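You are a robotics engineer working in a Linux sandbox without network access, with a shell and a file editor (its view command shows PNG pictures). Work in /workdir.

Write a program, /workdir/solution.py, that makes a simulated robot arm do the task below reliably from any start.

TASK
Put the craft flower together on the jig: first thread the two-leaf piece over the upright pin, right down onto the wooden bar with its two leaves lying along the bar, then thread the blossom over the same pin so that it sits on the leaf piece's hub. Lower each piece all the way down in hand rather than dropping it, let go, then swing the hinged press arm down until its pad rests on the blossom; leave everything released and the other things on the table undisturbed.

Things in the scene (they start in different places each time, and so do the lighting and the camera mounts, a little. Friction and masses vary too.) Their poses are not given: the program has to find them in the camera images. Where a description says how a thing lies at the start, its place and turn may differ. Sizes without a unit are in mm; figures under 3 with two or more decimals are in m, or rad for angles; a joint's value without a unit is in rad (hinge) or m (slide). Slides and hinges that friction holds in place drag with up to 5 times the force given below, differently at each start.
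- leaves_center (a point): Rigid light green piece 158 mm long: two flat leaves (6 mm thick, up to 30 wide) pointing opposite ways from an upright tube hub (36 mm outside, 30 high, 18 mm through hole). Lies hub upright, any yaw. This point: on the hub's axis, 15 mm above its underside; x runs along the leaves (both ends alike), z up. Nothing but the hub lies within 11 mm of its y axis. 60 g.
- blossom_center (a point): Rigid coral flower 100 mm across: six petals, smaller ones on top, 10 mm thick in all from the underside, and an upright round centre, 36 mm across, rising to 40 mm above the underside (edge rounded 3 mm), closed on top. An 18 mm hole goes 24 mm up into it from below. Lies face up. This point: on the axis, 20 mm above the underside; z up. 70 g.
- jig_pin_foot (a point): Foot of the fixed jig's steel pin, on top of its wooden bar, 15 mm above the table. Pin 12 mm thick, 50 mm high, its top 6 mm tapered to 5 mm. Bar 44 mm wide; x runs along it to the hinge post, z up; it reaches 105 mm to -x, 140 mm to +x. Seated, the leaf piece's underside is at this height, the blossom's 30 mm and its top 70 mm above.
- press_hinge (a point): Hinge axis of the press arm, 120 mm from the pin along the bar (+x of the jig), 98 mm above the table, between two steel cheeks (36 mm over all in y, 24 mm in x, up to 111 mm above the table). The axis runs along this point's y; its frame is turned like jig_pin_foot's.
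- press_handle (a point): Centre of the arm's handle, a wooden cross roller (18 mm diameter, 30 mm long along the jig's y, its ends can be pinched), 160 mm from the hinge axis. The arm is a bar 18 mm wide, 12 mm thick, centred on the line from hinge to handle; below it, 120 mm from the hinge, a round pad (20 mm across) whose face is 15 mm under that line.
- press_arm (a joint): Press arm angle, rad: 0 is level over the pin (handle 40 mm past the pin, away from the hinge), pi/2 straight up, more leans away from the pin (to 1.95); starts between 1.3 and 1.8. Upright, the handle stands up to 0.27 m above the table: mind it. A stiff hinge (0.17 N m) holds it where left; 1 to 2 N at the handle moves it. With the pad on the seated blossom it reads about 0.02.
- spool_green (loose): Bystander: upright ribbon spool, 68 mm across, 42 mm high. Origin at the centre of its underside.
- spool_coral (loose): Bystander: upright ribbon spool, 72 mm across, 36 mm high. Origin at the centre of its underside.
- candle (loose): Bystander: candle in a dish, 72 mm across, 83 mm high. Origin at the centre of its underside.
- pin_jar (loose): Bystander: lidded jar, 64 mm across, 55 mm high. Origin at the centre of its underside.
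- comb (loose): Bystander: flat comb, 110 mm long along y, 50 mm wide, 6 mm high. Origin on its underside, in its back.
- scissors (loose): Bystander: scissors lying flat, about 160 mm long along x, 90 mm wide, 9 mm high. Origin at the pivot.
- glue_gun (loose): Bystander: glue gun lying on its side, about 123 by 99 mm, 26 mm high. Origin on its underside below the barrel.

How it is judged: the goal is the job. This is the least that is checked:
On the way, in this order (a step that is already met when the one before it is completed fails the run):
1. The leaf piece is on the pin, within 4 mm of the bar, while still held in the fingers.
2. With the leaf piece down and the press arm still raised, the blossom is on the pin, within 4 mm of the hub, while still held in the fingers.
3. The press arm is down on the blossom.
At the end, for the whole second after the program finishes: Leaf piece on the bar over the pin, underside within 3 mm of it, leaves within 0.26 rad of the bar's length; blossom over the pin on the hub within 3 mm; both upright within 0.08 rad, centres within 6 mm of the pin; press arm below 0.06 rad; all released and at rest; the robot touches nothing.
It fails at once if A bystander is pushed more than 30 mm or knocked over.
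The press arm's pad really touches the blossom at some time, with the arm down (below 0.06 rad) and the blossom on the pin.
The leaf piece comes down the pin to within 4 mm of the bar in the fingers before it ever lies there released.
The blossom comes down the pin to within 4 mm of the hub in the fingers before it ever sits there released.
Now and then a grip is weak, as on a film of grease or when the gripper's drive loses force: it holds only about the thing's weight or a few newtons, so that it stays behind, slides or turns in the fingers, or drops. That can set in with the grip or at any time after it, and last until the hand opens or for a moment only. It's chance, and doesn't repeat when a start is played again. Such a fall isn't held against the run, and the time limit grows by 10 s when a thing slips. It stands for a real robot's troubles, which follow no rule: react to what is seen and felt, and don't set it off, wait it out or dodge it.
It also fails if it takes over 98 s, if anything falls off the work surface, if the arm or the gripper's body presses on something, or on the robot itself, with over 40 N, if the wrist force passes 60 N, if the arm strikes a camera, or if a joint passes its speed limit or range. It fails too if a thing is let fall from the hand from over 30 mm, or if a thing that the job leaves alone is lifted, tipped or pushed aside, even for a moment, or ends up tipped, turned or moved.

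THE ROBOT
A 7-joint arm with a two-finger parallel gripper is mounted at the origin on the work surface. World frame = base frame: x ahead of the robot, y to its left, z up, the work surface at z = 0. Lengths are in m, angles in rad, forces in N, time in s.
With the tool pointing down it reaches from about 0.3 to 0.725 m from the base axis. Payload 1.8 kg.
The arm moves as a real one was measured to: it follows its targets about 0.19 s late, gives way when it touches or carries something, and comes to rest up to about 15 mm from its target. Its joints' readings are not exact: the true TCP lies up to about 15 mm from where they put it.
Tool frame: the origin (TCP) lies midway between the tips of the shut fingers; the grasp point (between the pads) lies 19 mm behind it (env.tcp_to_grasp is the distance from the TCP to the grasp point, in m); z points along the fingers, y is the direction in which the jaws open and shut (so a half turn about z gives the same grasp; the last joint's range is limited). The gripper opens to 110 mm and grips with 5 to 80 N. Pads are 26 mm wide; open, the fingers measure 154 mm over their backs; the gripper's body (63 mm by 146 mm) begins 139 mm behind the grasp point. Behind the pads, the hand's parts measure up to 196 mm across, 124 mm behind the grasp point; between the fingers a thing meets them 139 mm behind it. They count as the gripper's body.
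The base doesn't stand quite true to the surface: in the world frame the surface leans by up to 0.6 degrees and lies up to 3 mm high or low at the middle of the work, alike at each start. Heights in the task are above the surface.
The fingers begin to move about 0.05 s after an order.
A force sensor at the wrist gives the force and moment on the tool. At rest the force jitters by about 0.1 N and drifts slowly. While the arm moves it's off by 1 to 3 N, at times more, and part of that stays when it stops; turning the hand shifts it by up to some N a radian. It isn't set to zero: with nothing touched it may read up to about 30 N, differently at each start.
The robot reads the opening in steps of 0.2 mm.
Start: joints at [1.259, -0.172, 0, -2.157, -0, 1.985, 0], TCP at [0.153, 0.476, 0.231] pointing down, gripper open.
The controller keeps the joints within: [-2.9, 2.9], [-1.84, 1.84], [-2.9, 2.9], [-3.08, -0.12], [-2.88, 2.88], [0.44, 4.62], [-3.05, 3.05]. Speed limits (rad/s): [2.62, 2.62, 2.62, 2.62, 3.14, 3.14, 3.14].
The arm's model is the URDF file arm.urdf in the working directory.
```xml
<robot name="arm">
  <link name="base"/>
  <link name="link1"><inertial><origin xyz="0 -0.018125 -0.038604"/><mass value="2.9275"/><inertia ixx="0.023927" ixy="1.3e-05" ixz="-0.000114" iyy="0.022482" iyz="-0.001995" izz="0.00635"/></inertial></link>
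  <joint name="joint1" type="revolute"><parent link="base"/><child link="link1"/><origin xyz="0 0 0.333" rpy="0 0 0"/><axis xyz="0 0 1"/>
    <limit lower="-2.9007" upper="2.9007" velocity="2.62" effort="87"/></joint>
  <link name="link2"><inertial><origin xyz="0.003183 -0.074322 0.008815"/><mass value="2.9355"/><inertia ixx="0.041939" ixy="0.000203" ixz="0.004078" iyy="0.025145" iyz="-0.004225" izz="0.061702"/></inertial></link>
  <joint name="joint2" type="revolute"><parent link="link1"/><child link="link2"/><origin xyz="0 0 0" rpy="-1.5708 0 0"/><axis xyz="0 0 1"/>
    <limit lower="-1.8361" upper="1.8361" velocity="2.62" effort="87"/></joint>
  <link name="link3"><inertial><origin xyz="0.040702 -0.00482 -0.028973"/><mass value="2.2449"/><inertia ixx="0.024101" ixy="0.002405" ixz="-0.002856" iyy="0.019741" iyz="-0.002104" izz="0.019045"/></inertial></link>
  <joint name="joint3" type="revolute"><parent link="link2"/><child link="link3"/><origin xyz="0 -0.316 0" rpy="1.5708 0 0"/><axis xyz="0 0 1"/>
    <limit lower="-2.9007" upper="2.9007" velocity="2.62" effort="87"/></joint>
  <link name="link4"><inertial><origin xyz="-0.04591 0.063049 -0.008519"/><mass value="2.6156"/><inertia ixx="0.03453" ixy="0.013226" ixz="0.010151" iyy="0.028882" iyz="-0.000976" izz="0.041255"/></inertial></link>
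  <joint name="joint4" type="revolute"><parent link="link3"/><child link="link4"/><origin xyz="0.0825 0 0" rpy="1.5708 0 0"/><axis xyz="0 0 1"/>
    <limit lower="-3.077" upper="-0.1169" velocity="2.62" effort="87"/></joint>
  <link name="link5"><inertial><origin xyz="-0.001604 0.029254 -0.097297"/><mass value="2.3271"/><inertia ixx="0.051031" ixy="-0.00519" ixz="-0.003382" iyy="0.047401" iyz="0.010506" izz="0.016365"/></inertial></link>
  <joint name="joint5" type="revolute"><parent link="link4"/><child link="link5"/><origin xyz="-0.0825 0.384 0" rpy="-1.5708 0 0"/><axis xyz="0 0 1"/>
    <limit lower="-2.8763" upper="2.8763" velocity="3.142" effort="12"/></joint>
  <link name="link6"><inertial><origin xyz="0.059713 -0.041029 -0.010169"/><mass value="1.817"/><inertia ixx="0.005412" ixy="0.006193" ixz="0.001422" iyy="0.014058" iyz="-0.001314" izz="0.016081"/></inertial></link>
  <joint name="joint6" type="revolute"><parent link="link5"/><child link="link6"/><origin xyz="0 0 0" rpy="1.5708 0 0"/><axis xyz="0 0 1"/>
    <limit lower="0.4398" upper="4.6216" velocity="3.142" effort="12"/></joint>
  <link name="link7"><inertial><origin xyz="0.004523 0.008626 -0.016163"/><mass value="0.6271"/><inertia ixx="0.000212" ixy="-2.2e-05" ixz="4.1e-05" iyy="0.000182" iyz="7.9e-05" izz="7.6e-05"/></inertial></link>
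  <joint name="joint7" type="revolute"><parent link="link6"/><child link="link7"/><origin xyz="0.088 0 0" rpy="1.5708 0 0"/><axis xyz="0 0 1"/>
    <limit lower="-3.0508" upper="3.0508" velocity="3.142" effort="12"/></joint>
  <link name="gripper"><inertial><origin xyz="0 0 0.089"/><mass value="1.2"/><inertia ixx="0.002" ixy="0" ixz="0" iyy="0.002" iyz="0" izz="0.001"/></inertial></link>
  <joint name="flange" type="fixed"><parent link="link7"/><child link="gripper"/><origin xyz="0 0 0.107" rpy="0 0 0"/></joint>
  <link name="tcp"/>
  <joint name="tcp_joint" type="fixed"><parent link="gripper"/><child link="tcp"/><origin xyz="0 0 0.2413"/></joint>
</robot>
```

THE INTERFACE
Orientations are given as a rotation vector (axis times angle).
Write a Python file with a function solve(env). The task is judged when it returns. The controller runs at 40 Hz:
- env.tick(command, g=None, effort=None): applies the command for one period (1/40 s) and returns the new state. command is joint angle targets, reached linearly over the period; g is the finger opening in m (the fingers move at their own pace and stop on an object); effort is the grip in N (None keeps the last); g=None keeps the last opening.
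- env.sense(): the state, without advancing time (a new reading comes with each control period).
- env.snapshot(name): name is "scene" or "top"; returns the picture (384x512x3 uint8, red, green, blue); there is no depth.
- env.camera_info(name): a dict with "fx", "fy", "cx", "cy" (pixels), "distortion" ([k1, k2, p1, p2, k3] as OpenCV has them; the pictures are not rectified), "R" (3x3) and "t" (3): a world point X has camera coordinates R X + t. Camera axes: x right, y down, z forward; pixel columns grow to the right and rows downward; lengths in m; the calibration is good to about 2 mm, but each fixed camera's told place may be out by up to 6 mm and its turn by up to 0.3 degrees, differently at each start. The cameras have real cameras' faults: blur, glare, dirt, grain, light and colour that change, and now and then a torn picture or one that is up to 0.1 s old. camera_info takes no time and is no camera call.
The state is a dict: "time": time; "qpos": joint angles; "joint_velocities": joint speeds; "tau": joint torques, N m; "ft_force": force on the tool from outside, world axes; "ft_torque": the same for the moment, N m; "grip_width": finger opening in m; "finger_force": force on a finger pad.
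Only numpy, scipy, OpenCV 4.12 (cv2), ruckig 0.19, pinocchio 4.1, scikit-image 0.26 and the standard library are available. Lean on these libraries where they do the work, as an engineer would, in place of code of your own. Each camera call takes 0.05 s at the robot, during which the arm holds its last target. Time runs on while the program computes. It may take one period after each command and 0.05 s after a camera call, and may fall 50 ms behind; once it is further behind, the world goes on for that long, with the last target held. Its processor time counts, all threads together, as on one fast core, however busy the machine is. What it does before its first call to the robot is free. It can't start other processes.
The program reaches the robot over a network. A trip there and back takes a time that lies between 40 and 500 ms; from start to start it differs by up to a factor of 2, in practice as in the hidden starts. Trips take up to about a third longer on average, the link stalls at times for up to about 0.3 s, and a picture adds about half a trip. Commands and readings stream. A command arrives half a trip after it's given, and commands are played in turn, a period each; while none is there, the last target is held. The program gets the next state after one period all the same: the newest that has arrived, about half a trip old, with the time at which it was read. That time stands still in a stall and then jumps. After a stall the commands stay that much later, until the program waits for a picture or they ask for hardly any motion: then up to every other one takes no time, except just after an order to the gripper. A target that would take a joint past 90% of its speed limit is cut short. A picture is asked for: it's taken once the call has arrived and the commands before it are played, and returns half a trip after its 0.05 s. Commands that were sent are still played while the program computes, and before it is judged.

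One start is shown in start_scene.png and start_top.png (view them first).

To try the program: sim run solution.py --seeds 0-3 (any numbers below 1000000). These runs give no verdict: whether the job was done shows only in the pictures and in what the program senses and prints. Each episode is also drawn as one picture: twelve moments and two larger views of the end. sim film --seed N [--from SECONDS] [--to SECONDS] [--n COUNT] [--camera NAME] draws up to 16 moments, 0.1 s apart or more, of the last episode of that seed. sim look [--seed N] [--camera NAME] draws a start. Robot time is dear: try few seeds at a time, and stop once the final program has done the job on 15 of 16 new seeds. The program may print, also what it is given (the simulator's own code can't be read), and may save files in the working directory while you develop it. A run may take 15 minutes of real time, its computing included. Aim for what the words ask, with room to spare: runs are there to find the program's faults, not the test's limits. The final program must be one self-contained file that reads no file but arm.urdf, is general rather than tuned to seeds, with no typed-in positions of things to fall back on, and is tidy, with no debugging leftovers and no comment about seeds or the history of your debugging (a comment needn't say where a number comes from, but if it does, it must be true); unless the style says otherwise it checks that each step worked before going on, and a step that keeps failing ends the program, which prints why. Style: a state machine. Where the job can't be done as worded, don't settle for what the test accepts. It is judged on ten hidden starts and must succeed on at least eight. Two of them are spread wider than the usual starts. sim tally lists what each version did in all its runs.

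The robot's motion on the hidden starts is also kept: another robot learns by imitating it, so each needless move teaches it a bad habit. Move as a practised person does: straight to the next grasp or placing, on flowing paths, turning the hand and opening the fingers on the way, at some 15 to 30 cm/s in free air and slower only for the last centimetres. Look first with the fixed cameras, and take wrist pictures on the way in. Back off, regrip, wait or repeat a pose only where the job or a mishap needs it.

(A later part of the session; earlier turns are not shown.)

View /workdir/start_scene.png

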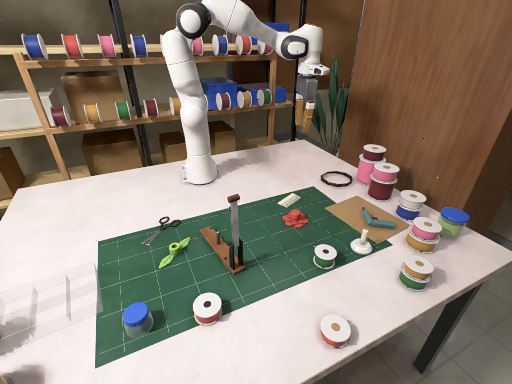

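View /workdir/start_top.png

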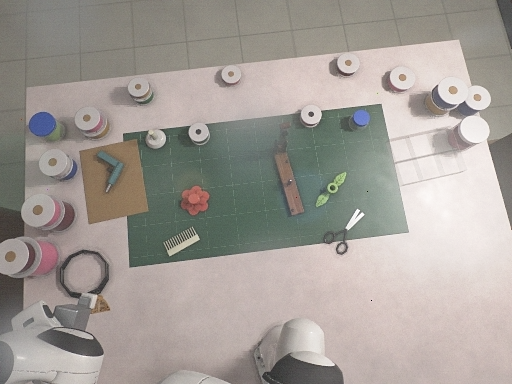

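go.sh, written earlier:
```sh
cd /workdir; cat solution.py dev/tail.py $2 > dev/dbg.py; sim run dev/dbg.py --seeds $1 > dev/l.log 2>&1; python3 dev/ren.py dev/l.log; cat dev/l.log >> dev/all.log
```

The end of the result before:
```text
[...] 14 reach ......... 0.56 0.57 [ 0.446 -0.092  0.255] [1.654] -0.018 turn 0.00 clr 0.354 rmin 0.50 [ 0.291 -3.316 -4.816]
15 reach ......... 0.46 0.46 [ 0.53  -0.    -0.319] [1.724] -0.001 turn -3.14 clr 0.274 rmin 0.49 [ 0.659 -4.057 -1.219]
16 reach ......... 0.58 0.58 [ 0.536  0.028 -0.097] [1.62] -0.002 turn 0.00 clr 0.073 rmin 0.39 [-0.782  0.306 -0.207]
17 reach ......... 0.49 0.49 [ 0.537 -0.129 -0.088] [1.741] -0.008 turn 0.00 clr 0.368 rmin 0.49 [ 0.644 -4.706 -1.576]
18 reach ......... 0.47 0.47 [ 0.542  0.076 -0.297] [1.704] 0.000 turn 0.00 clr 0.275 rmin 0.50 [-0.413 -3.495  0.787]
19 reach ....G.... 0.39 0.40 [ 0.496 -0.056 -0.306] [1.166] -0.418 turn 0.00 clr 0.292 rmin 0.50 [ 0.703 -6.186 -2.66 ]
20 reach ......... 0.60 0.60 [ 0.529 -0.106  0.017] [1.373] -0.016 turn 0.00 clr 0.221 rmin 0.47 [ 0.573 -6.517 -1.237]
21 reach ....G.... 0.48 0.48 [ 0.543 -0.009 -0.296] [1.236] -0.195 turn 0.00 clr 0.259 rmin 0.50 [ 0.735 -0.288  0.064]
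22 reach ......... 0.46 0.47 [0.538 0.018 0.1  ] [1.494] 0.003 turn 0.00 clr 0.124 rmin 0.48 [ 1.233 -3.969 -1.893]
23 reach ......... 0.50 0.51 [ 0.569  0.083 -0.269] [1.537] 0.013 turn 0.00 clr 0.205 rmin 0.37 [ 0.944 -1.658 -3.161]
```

```bash
cd /workdir; cat > dev/ed.py <<'E'
def rep(*pairs,fn='/workdir/solution.py'):
    s=open(fn).read()
    for a,b in zip(pairs[::2],pairs[1::2]):
        assert s.count(a)==1,(s.count(a),a); s=s.replace(a,b)
    open(fn,'w').write(s)
def between(a,b,new,fn='/workdir/solution.py'):
    s=open(fn).read(); i=s.index(a); j=s.index(b,i); open(fn,'w').write(s[:i]+new+s[j:])
E
PYTHONPATH=dev python3 - <<'E'
from ed import *
rep('''        if not self.accept(*sight(belief, self.top, pictures[self.top], [bar], reach=8)):
            return False
''','''        for camera, picture in pictures.items():
            first, = sight(belief, camera, picture, [bar], rounds=5)
            if first is None or not belief.update(first.predict, first.measured, 9 * first.covariance):
                return False
''','''        belief.loosen("jig", [0.01, 0.01, 0.05])
''','','backdrop=None, reach=5):','backdrop=None, reach=5, rounds=8):','patch.fit(scene_of, start, steps)','patch.fit(scene_of, start, steps, rounds)','steps, rounds=10)','steps, rounds)',
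'''fixed + [arm])) for arm in arms]
''','''fixed + [arm])) for arm in arms]
            key = colour_key(picture, "handle")
            blobs = cv2.GaussianBlur(key, (0, 0), 1.5) - cv2.GaussianBlur(key, (0, 0), 5)
            handles = camera.project(np.array([[at.translation for _, at in self.as_seen(camera, arms)]]))
            misfits -= 500 * cv2.remap(blobs, np.float32(handles), None, cv2.INTER_LINEAR)[0]
''','that explains the pictures best."""','that explains the pictures best and puts the handle on a brown spot."""','found[:, 1].any()','found[0, 1]')
E
python3 dev/off.py | cut -c1-80; bash dev/go.sh 3-5; cat dev/l.log
```

```text
0 reach ........ 0.68 0.69 [ 0.449  0.063 -0.334] [1.361] 0.001 turn -3.14 clr 0
1 reach ........ 0.74 0.75 [0.582 0.061 0.318] [1.659] -0.007 turn 0.00 clr 0.20
2 reach ........ 0.68 0.69 [ 0.562 -0.023 -0.281] [1.615] -0.006 turn -3.14 clr 
3 reach ........ 0.66 0.67 [ 0.462 -0.117  0.061] [1.601] -0.004 turn 0.00 clr 0
4 reach ........ 0.59 0.60 [ 0.453 -0.065 -0.285] [1.655] 0.000 turn 0.00 clr 0.
5 reach ........ 0.56 0.57 [ 0.459 -0.08  -0.146] [1.735] -0.005 turn 0.00 clr 0
6 reach ........ 0.66 0.67 [ 0.44   0.046 -0.082] [1.739] 0.005 turn 0.00 clr 0.
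7 reach ........ 0.63 0.64 [ 0.51   0.131 -0.182] [1.531] 0.003 turn 0.00 clr 0.
8 reach ........ 0.51 0.52 [0.489 0.115 0.203] [1.432] 0.002 turn 0.00 clr 0.207
9 reach ........ 0.59 0.59 [0.431 0.08  0.194] [1.669] -0.014 turn 0.00 clr 0.16
10 reach ........ 0.51 0.51 [ 0.555 -0.063 -0.246] [1.648] 0.000 turn 0.00 clr 0
11 reach ........ 0.73 0.73 [ 0.456  0.095 -0.322] [1.459] -0.006 turn 0.00 clr 
12 reach ........ 0.76 0.77 [ 0.439 -0.023 -0.227] [1.456] 0.008 turn 0.00 clr 0
13 reach ........ 0.75 0.76 [ 0.59   0.102 -0.162] [1.519] -0.001 turn 0.00 clr 
14 reach ........ 0.81 0.81 [ 0.446 -0.092  0.256] [1.66] -0.012 turn 0.00 clr 0
15 reach ........ 0.66 0.67 [ 0.53  -0.    -0.318] [1.726] 0.000 turn -3.14 clr 
16 reach ........ 0.64 0.65 [ 0.535  0.028 -0.096] [1.622] 0.000 turn 0.00 clr 0
17 reach ........ 0.66 0.66 [ 0.537 -0.129 -0.088] [1.74] -0.008 turn 0.00 clr 0
18 reach ........ 0.70 0.71 [ 0.542  0.076 -0.296] [1.703] -0.001 turn 0.00 clr 
19 reach ........ 0.63 0.63 [ 0.496 -0.056 -0.308] [1.581] -0.003 turn 0.00 clr 
20 reach ........ 0.47 0.48 [ 0.529 -0.106  0.017] [1.373] -0.016 turn 0.00 clr 
21 reach ........ 0.46 0.47 [ 0.544 -0.009 -0.292] [1.436] 0.005 turn 0.00 clr 0
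22 reach ........ 0.51 0.51 [0.537 0.018 0.101] [1.495] 0.004 turn 0.00 clr 0.12
23 reach ........ 0.46 0.46 [ 0.569  0.083 -0.269] [1.541] 0.018 turn 0.00 clr 0
seed 3: stopped at 11.31 s: the program stopped with an error, or used up its computing time (11.31 s, 0.68 s of it while the program computed)
  peaks (forces smoothed over 0.04 s; joint_speed as a share of its limit): {'wrist_N': 11.8, 'joint_speed': 0.39}
  printed:
    Traceback (most recent call last):
      File "/workdir/dev/dbg.py", line 1019, in solve
        Job(env).run()
        ~~~~~~~~~~~~^^
      File "/workdir/dev/dbg.py", line 1071, in run
        state=state()
      File "/workdir/dev/dbg.py", line 861, in reach
        arm.move(self.route(grasp, rise), last=20 * MM, last_speed=0.08)
                 ~~~~~~~~~~^^^^^^^^^^^^^
      File "/workdir/dev/dbg.py", line 759, in route
        frames = [first] * (rise > 0) + [raised(frame_from(via), higher), last, goal]
                 ~~~~~~~~^~~~~~~~~~~~
    TypeError: can't multiply sequence by non-int of type 'numpy.bool'
    0.0 survey w=110.5 ff=0
        see top wood [0.01 0.63 0.04] sd [0.18 0.19 0.02] c=0.24 m=0.4
        see scene wood [ 0.82 -0.15  0.01] sd [0.18 0.18 0.02] c=0.28 m=0.5
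        scan 1.6000000000000003
        see top wood [0.04 0.01 0.  ] sd [0.18 0.19 0.02] c=0.24 m=0.1
        see top handle [-0.36 -0.34] sd [0.24 0.24] c=0.19 m=0.2
        see scene wood [0.05 0.02 0.  ] sd [0.18 0.19 0.02] c=0.29 m=0.1
        see scene handle [-0.19 -1.5 ] sd [0.19 0.21] c=0.14 m=1.9
        see top leaves [-0.46 -0.79  0.03] sd [0.21 0.19 0.02] c=0.14 m=0.2
        see scene leaves [ 1.04 -0.82 -0.01] sd [0.2  0.18 0.02] c=0.25 m=2.1
        see top blossom [-0.62 -0.55 -0.01] sd [0.19 0.19 0.02] c=0.37 m=0.1
        see scene blossom [0.06 0.21 0.  ] sd [0.18 0.18 0.02] c=0.48 m=0.4
    0.3 reach w=110.5 ff=0
        see scene finger [ 3.27 -0.39] sd [0.19 0.24] c=0.25 m=1.0
        see scene leaves [-0.13 -0.14 -0.  ] sd [0.21 0.18 0.02] c=0.24 m=0.7
    5.7 grip w=70.0 ff=0
        see scene finger [0.18 0.8 ] sd [0.19 0.28] c=0.23 m=2.0
        see scene leaves [ 0.26 -0.71  0.07  0.01 -0.01] sd [0.21 0.18 0.03 0.02 0.02] c=0.23 m=2.2
    6.4 carry w=32.3 ff=40 held [ 0.77  0.02 10.75  0.    0.   -0.  ] frompin [  99.53 -175.11    0.09]
    8.2 line_up w=32.3 ff=40 held [ 0.77  0.02 10.75  0.    0.   -0.  ] frompin [ 0.14  0.46 81.8 ]
        see scene finger [ 0.01 -0.42] sd [0.22 0.36] c=0.14 m=1.0
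        see scene leaves [ 0.02 -0.28 -0.04  0.03  0.01] sd [0.25 0.22 0.04 0.04 0.03] c=0.40 m=1.4
    8.6 thread w=32.3 ff=40 held [ 0.64  0.06 10.67  0.    0.   -0.01] frompin [-0.79  1.11 77.3 ]
    10.8 release w=32.3 ff=40 held [ 0.58  0.06 10.8   0.    0.   -0.01] frompin [ 1.5  -0.93 14.87]
    11.3 reach w=56.4 ff=0
    end 11.3 joints [ 5.59  5.23  4.98 -0.5   1.52 -5.78  0.18] table [ 1.65 -5.74 -7.01] jig [ 0.46 -0.12  0.06] [1.6]
    TAG 1799216817653988087
seed 4: stopped at 11.00 s: the program stopped with an error, or used up its computing time (11.0 s, 0.72 s of it while the program computed)
  peaks (forces smoothed over 0.04 s; joint_speed as a share of its limit): {'wrist_N': 10.51, 'joint_speed': 0.45}
  printed:
    Traceback (most recent call last):
      File "/workdir/dev/dbg.py", line 1019, in solve
        Job(env).run()
        ~~~~~~~~~~~~^^
      File "/workdir/dev/dbg.py", line 1071, in run
        state=state()
      File "/workdir/dev/dbg.py", line 861, in reach
        arm.move(self.route(grasp, rise), last=20 * MM, last_speed=0.08)
                 ~~~~~~~~~~^^^^^^^^^^^^^
      File "/workdir/dev/dbg.py", line 759, in route
        frames = [first] * (rise > 0) + [raised(frame_from(via), higher), last, goal]
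                 ~~~~~~~~^~~~~~~~~~~~
    TypeError: can't multiply sequence by non-int of type 'numpy.bool'
    0.0 survey w=110.5 ff=0
        see top wood [ 0.36 -0.96  0.  ] sd [0.18 0.2  0.02] c=0.24 m=0.2
        see scene wood [-0.24 -0.7   0.01] sd [0.19 0.21 0.02] c=0.19 m=0.5
        scan 1.6500000000000004
        see top wood [ 0.1 -0.3 -0. ] sd [0.18 0.2  0.02] c=0.24 m=0.5
        see top handle [ 0.18 -0.53] sd [0.23 0.24] c=0.18 m=0.1
        see scene wood [-0.07 -0.25  0.01] sd [0.18 0.19 0.02] c=0.22 m=0.6
        see scene handle [ 0.4  -0.99] sd [0.19 0.21] c=0.10 m=1.3
        see top leaves [-0.95 -0.43 -0.01] sd [0.19 0.19 0.02] c=0.14 m=0.2
        see scene leaves [-0.12  0.42  0.01] sd [0.2  0.18 0.02] c=0.18 m=1.0
        see top blossom [ 0.38 -0.73  0.01] sd [0.18 0.18 0.02] c=0.43 m=0.1
        see scene blossom [ 0.48 -0.21  0.01] sd [0.18 0.18 0.02] c=0.47 m=1.1
    0.3 reach w=110.5 ff=0
        see scene finger [ 2.06 -1.36] sd [0.19 0.23] c=0.19 m=1.4
        see scene leaves [0.25 0.12 0.02] sd [0.22 0.19 0.02] c=0.18 m=1.3
    5.5 grip w=70.0 ff=0
        see scene finger [ 0.17 -0.4 ] sd [0.22 0.4 ] c=0.19 m=1.0
        see scene leaves [ 1.1  -0.9  -0.01 -0.04 -0.05] sd [0.25 0.24 0.03 0.02 0.02] c=0.19 m=2.6
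    6.3 carry w=32.5 ff=40 held [ 4.03  0.05 10.24 -0.   -0.02 -0.04] frompin [  70.12 -167.97   -0.03]
    8.1 line_up w=32.5 ff=40 held [ 4.03  0.05 10.24 -0.   -0.02 -0.04] frompin [-1.84 -0.38 78.35]
        see scene finger [ 0.11 -0.29] sd [0.19 0.22] c=0.18 m=0.8
        see scene leaves [ 0.52 -0.71 -0.07  0.05  0.07] sd [0.3  0.44 0.07 0.09 0.04] c=0.19 m=2.7
    8.4 thread w=32.5 ff=40 held [ 3.28  0.43  9.71 -0.   -0.01 -0.03] frompin [-1.27  1.51 76.1 ]
    10.5 release w=32.3 ff=40 held [ 3.28  0.38 10.39 -0.   -0.01 -0.03] frompin [ 1.83  0.19 14.44]
    11.0 reach w=51.7 ff=0
    end 11.0 joints [ 3.    0.23  3.61 -4.03  3.75 -1.91 -0.08] table [ 0.05 -3.75 -1.86] jig [ 0.46 -0.07 -0.29] [1.65]
    TAG 1799216818471961424
seed 5: stopped at 10.56 s: the program stopped with an error, or used up its computing time (10.56 s, 0.75 s of it while the program computed)
  peaks (forces smoothed over 0.04 s; joint_speed as a share of its limit): {'wrist_N': 7.86, 'joint_speed': 0.29}
  printed:
    Traceback (most recent call last):
      File "/workdir/dev/dbg.py", line 1019, in solve
        Job(env).run()
        ~~~~~~~~~~~~^^
      File "/workdir/dev/dbg.py", line 1071, in run
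        state=state()
      File "/workdir/dev/dbg.py", line 861, in reach
        arm.move(self.route(grasp, rise), last=20 * MM, last_speed=0.08)
                 ~~~~~~~~~~^^^^^^^^^^^^^
      File "/workdir/dev/dbg.py", line 759, in route
        frames = [first] * (rise > 0) + [raised(frame_from(via), higher), last, goal]
                 ~~~~~~~~^~~~~~~~~~~~
    TypeError: can't multiply sequence by non-int of type 'numpy.bool'
    0.0 survey w=110.5 ff=0
        see top wood [-0.44  0.29 -0.01] sd [0.18 0.21 0.02] c=0.22 m=0.2
        see scene wood [-1.14  0.13  0.01] sd [0.19 0.21 0.02] c=0.25 m=0.6
        scan 1.7500000000000004
        see top wood [-0.13 -0.06 -0.01] sd [0.18 0.2  0.02] c=0.23 m=0.3
        see top handle [-0.14  0.6 ] sd [0.24 0.27] c=0.13 m=0.2
        see scene wood [-0.   -0.07  0.  ] sd [0.18 0.2  0.02] c=0.27 m=0.3
        see scene handle [ 0.63 -0.8 ] sd [0.2  0.23] c=0.11 m=1.2
        see top leaves [ 0.26  0.45 -0.04] sd [0.2  0.19 0.02] c=0.15 m=0.2
        see scene leaves [ 0.47  0.08 -0.01] sd [0.22 0.19 0.02] c=0.20 m=0.8
        see top blossom [ 0.7  -0.84  0.04] sd [0.19 0.18 0.02] c=0.43 m=0.3
        see scene blossom [ 0.81 -0.6   0.01] sd [0.18 0.18 0.02] c=0.48 m=1.7
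    0.5 reach w=110.5 ff=0
        see scene finger [-0.83 -1.38] sd [0.18 0.24] c=0.17 m=1.6
        see scene leaves [ 0.21 -0.07 -0.  ] sd [0.24 0.19 0.02] c=0.21 m=0.7
    4.0 grip w=70.0 ff=0
        see scene finger [-0.07 -0.22] sd [0.2  0.37] c=0.18 m=0.6
        see scene leaves [ 0.45 -0.06  0.02  0.02  0.  ] sd [0.3  0.23 0.03 0.03 0.04] c=0.17 m=1.3
    4.9 carry w=32.3 ff=40 held [ 1.05 -0.02  6.77  0.    0.   -0.01] frompin [-128.91  402.67    0.03]
    7.7 line_up w=32.3 ff=40 held [ 1.05 -0.02  6.77  0.    0.   -0.01] frompin [-0.63 -0.75 79.04]
        see scene finger [0.83 0.24] sd [0.19 0.29] c=0.13 m=1.0
        see scene leaves [ 1.71 -0.18 -0.12  0.02  0.03] sd [0.32 0.31 0.06 0.03 0.03] c=0.41 m=2.8
    8.0 thread w=32.3 ff=40 held [ 0.3   0.21  7.79 -0.    0.01  0.01] frompin [-1.26  2.51 76.4 ]
    10.0 release w=32.3 ff=40 held [ 0.28  0.19  7.75 -0.    0.01  0.01] frompin [ 0.08  0.54 15.04]
    10.5 reach w=45.1 ff=0
    end 10.5 joints [ 6.   -5.62  3.46 -5.26  3.27 -8.15 -0.44] table [-0.75 -5.   -3.76] jig [ 0.46 -0.08 -0.15] [1.74]
    TAG 1799216815092970986
seed 3 drawn, picture: /workdir/pics/film_29_3.png
seed 4 drawn, picture: /workdir/pics/film_29_4.png
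seed 5 drawn, picture: /workdir/pics/film_29_5.png
3 run
```

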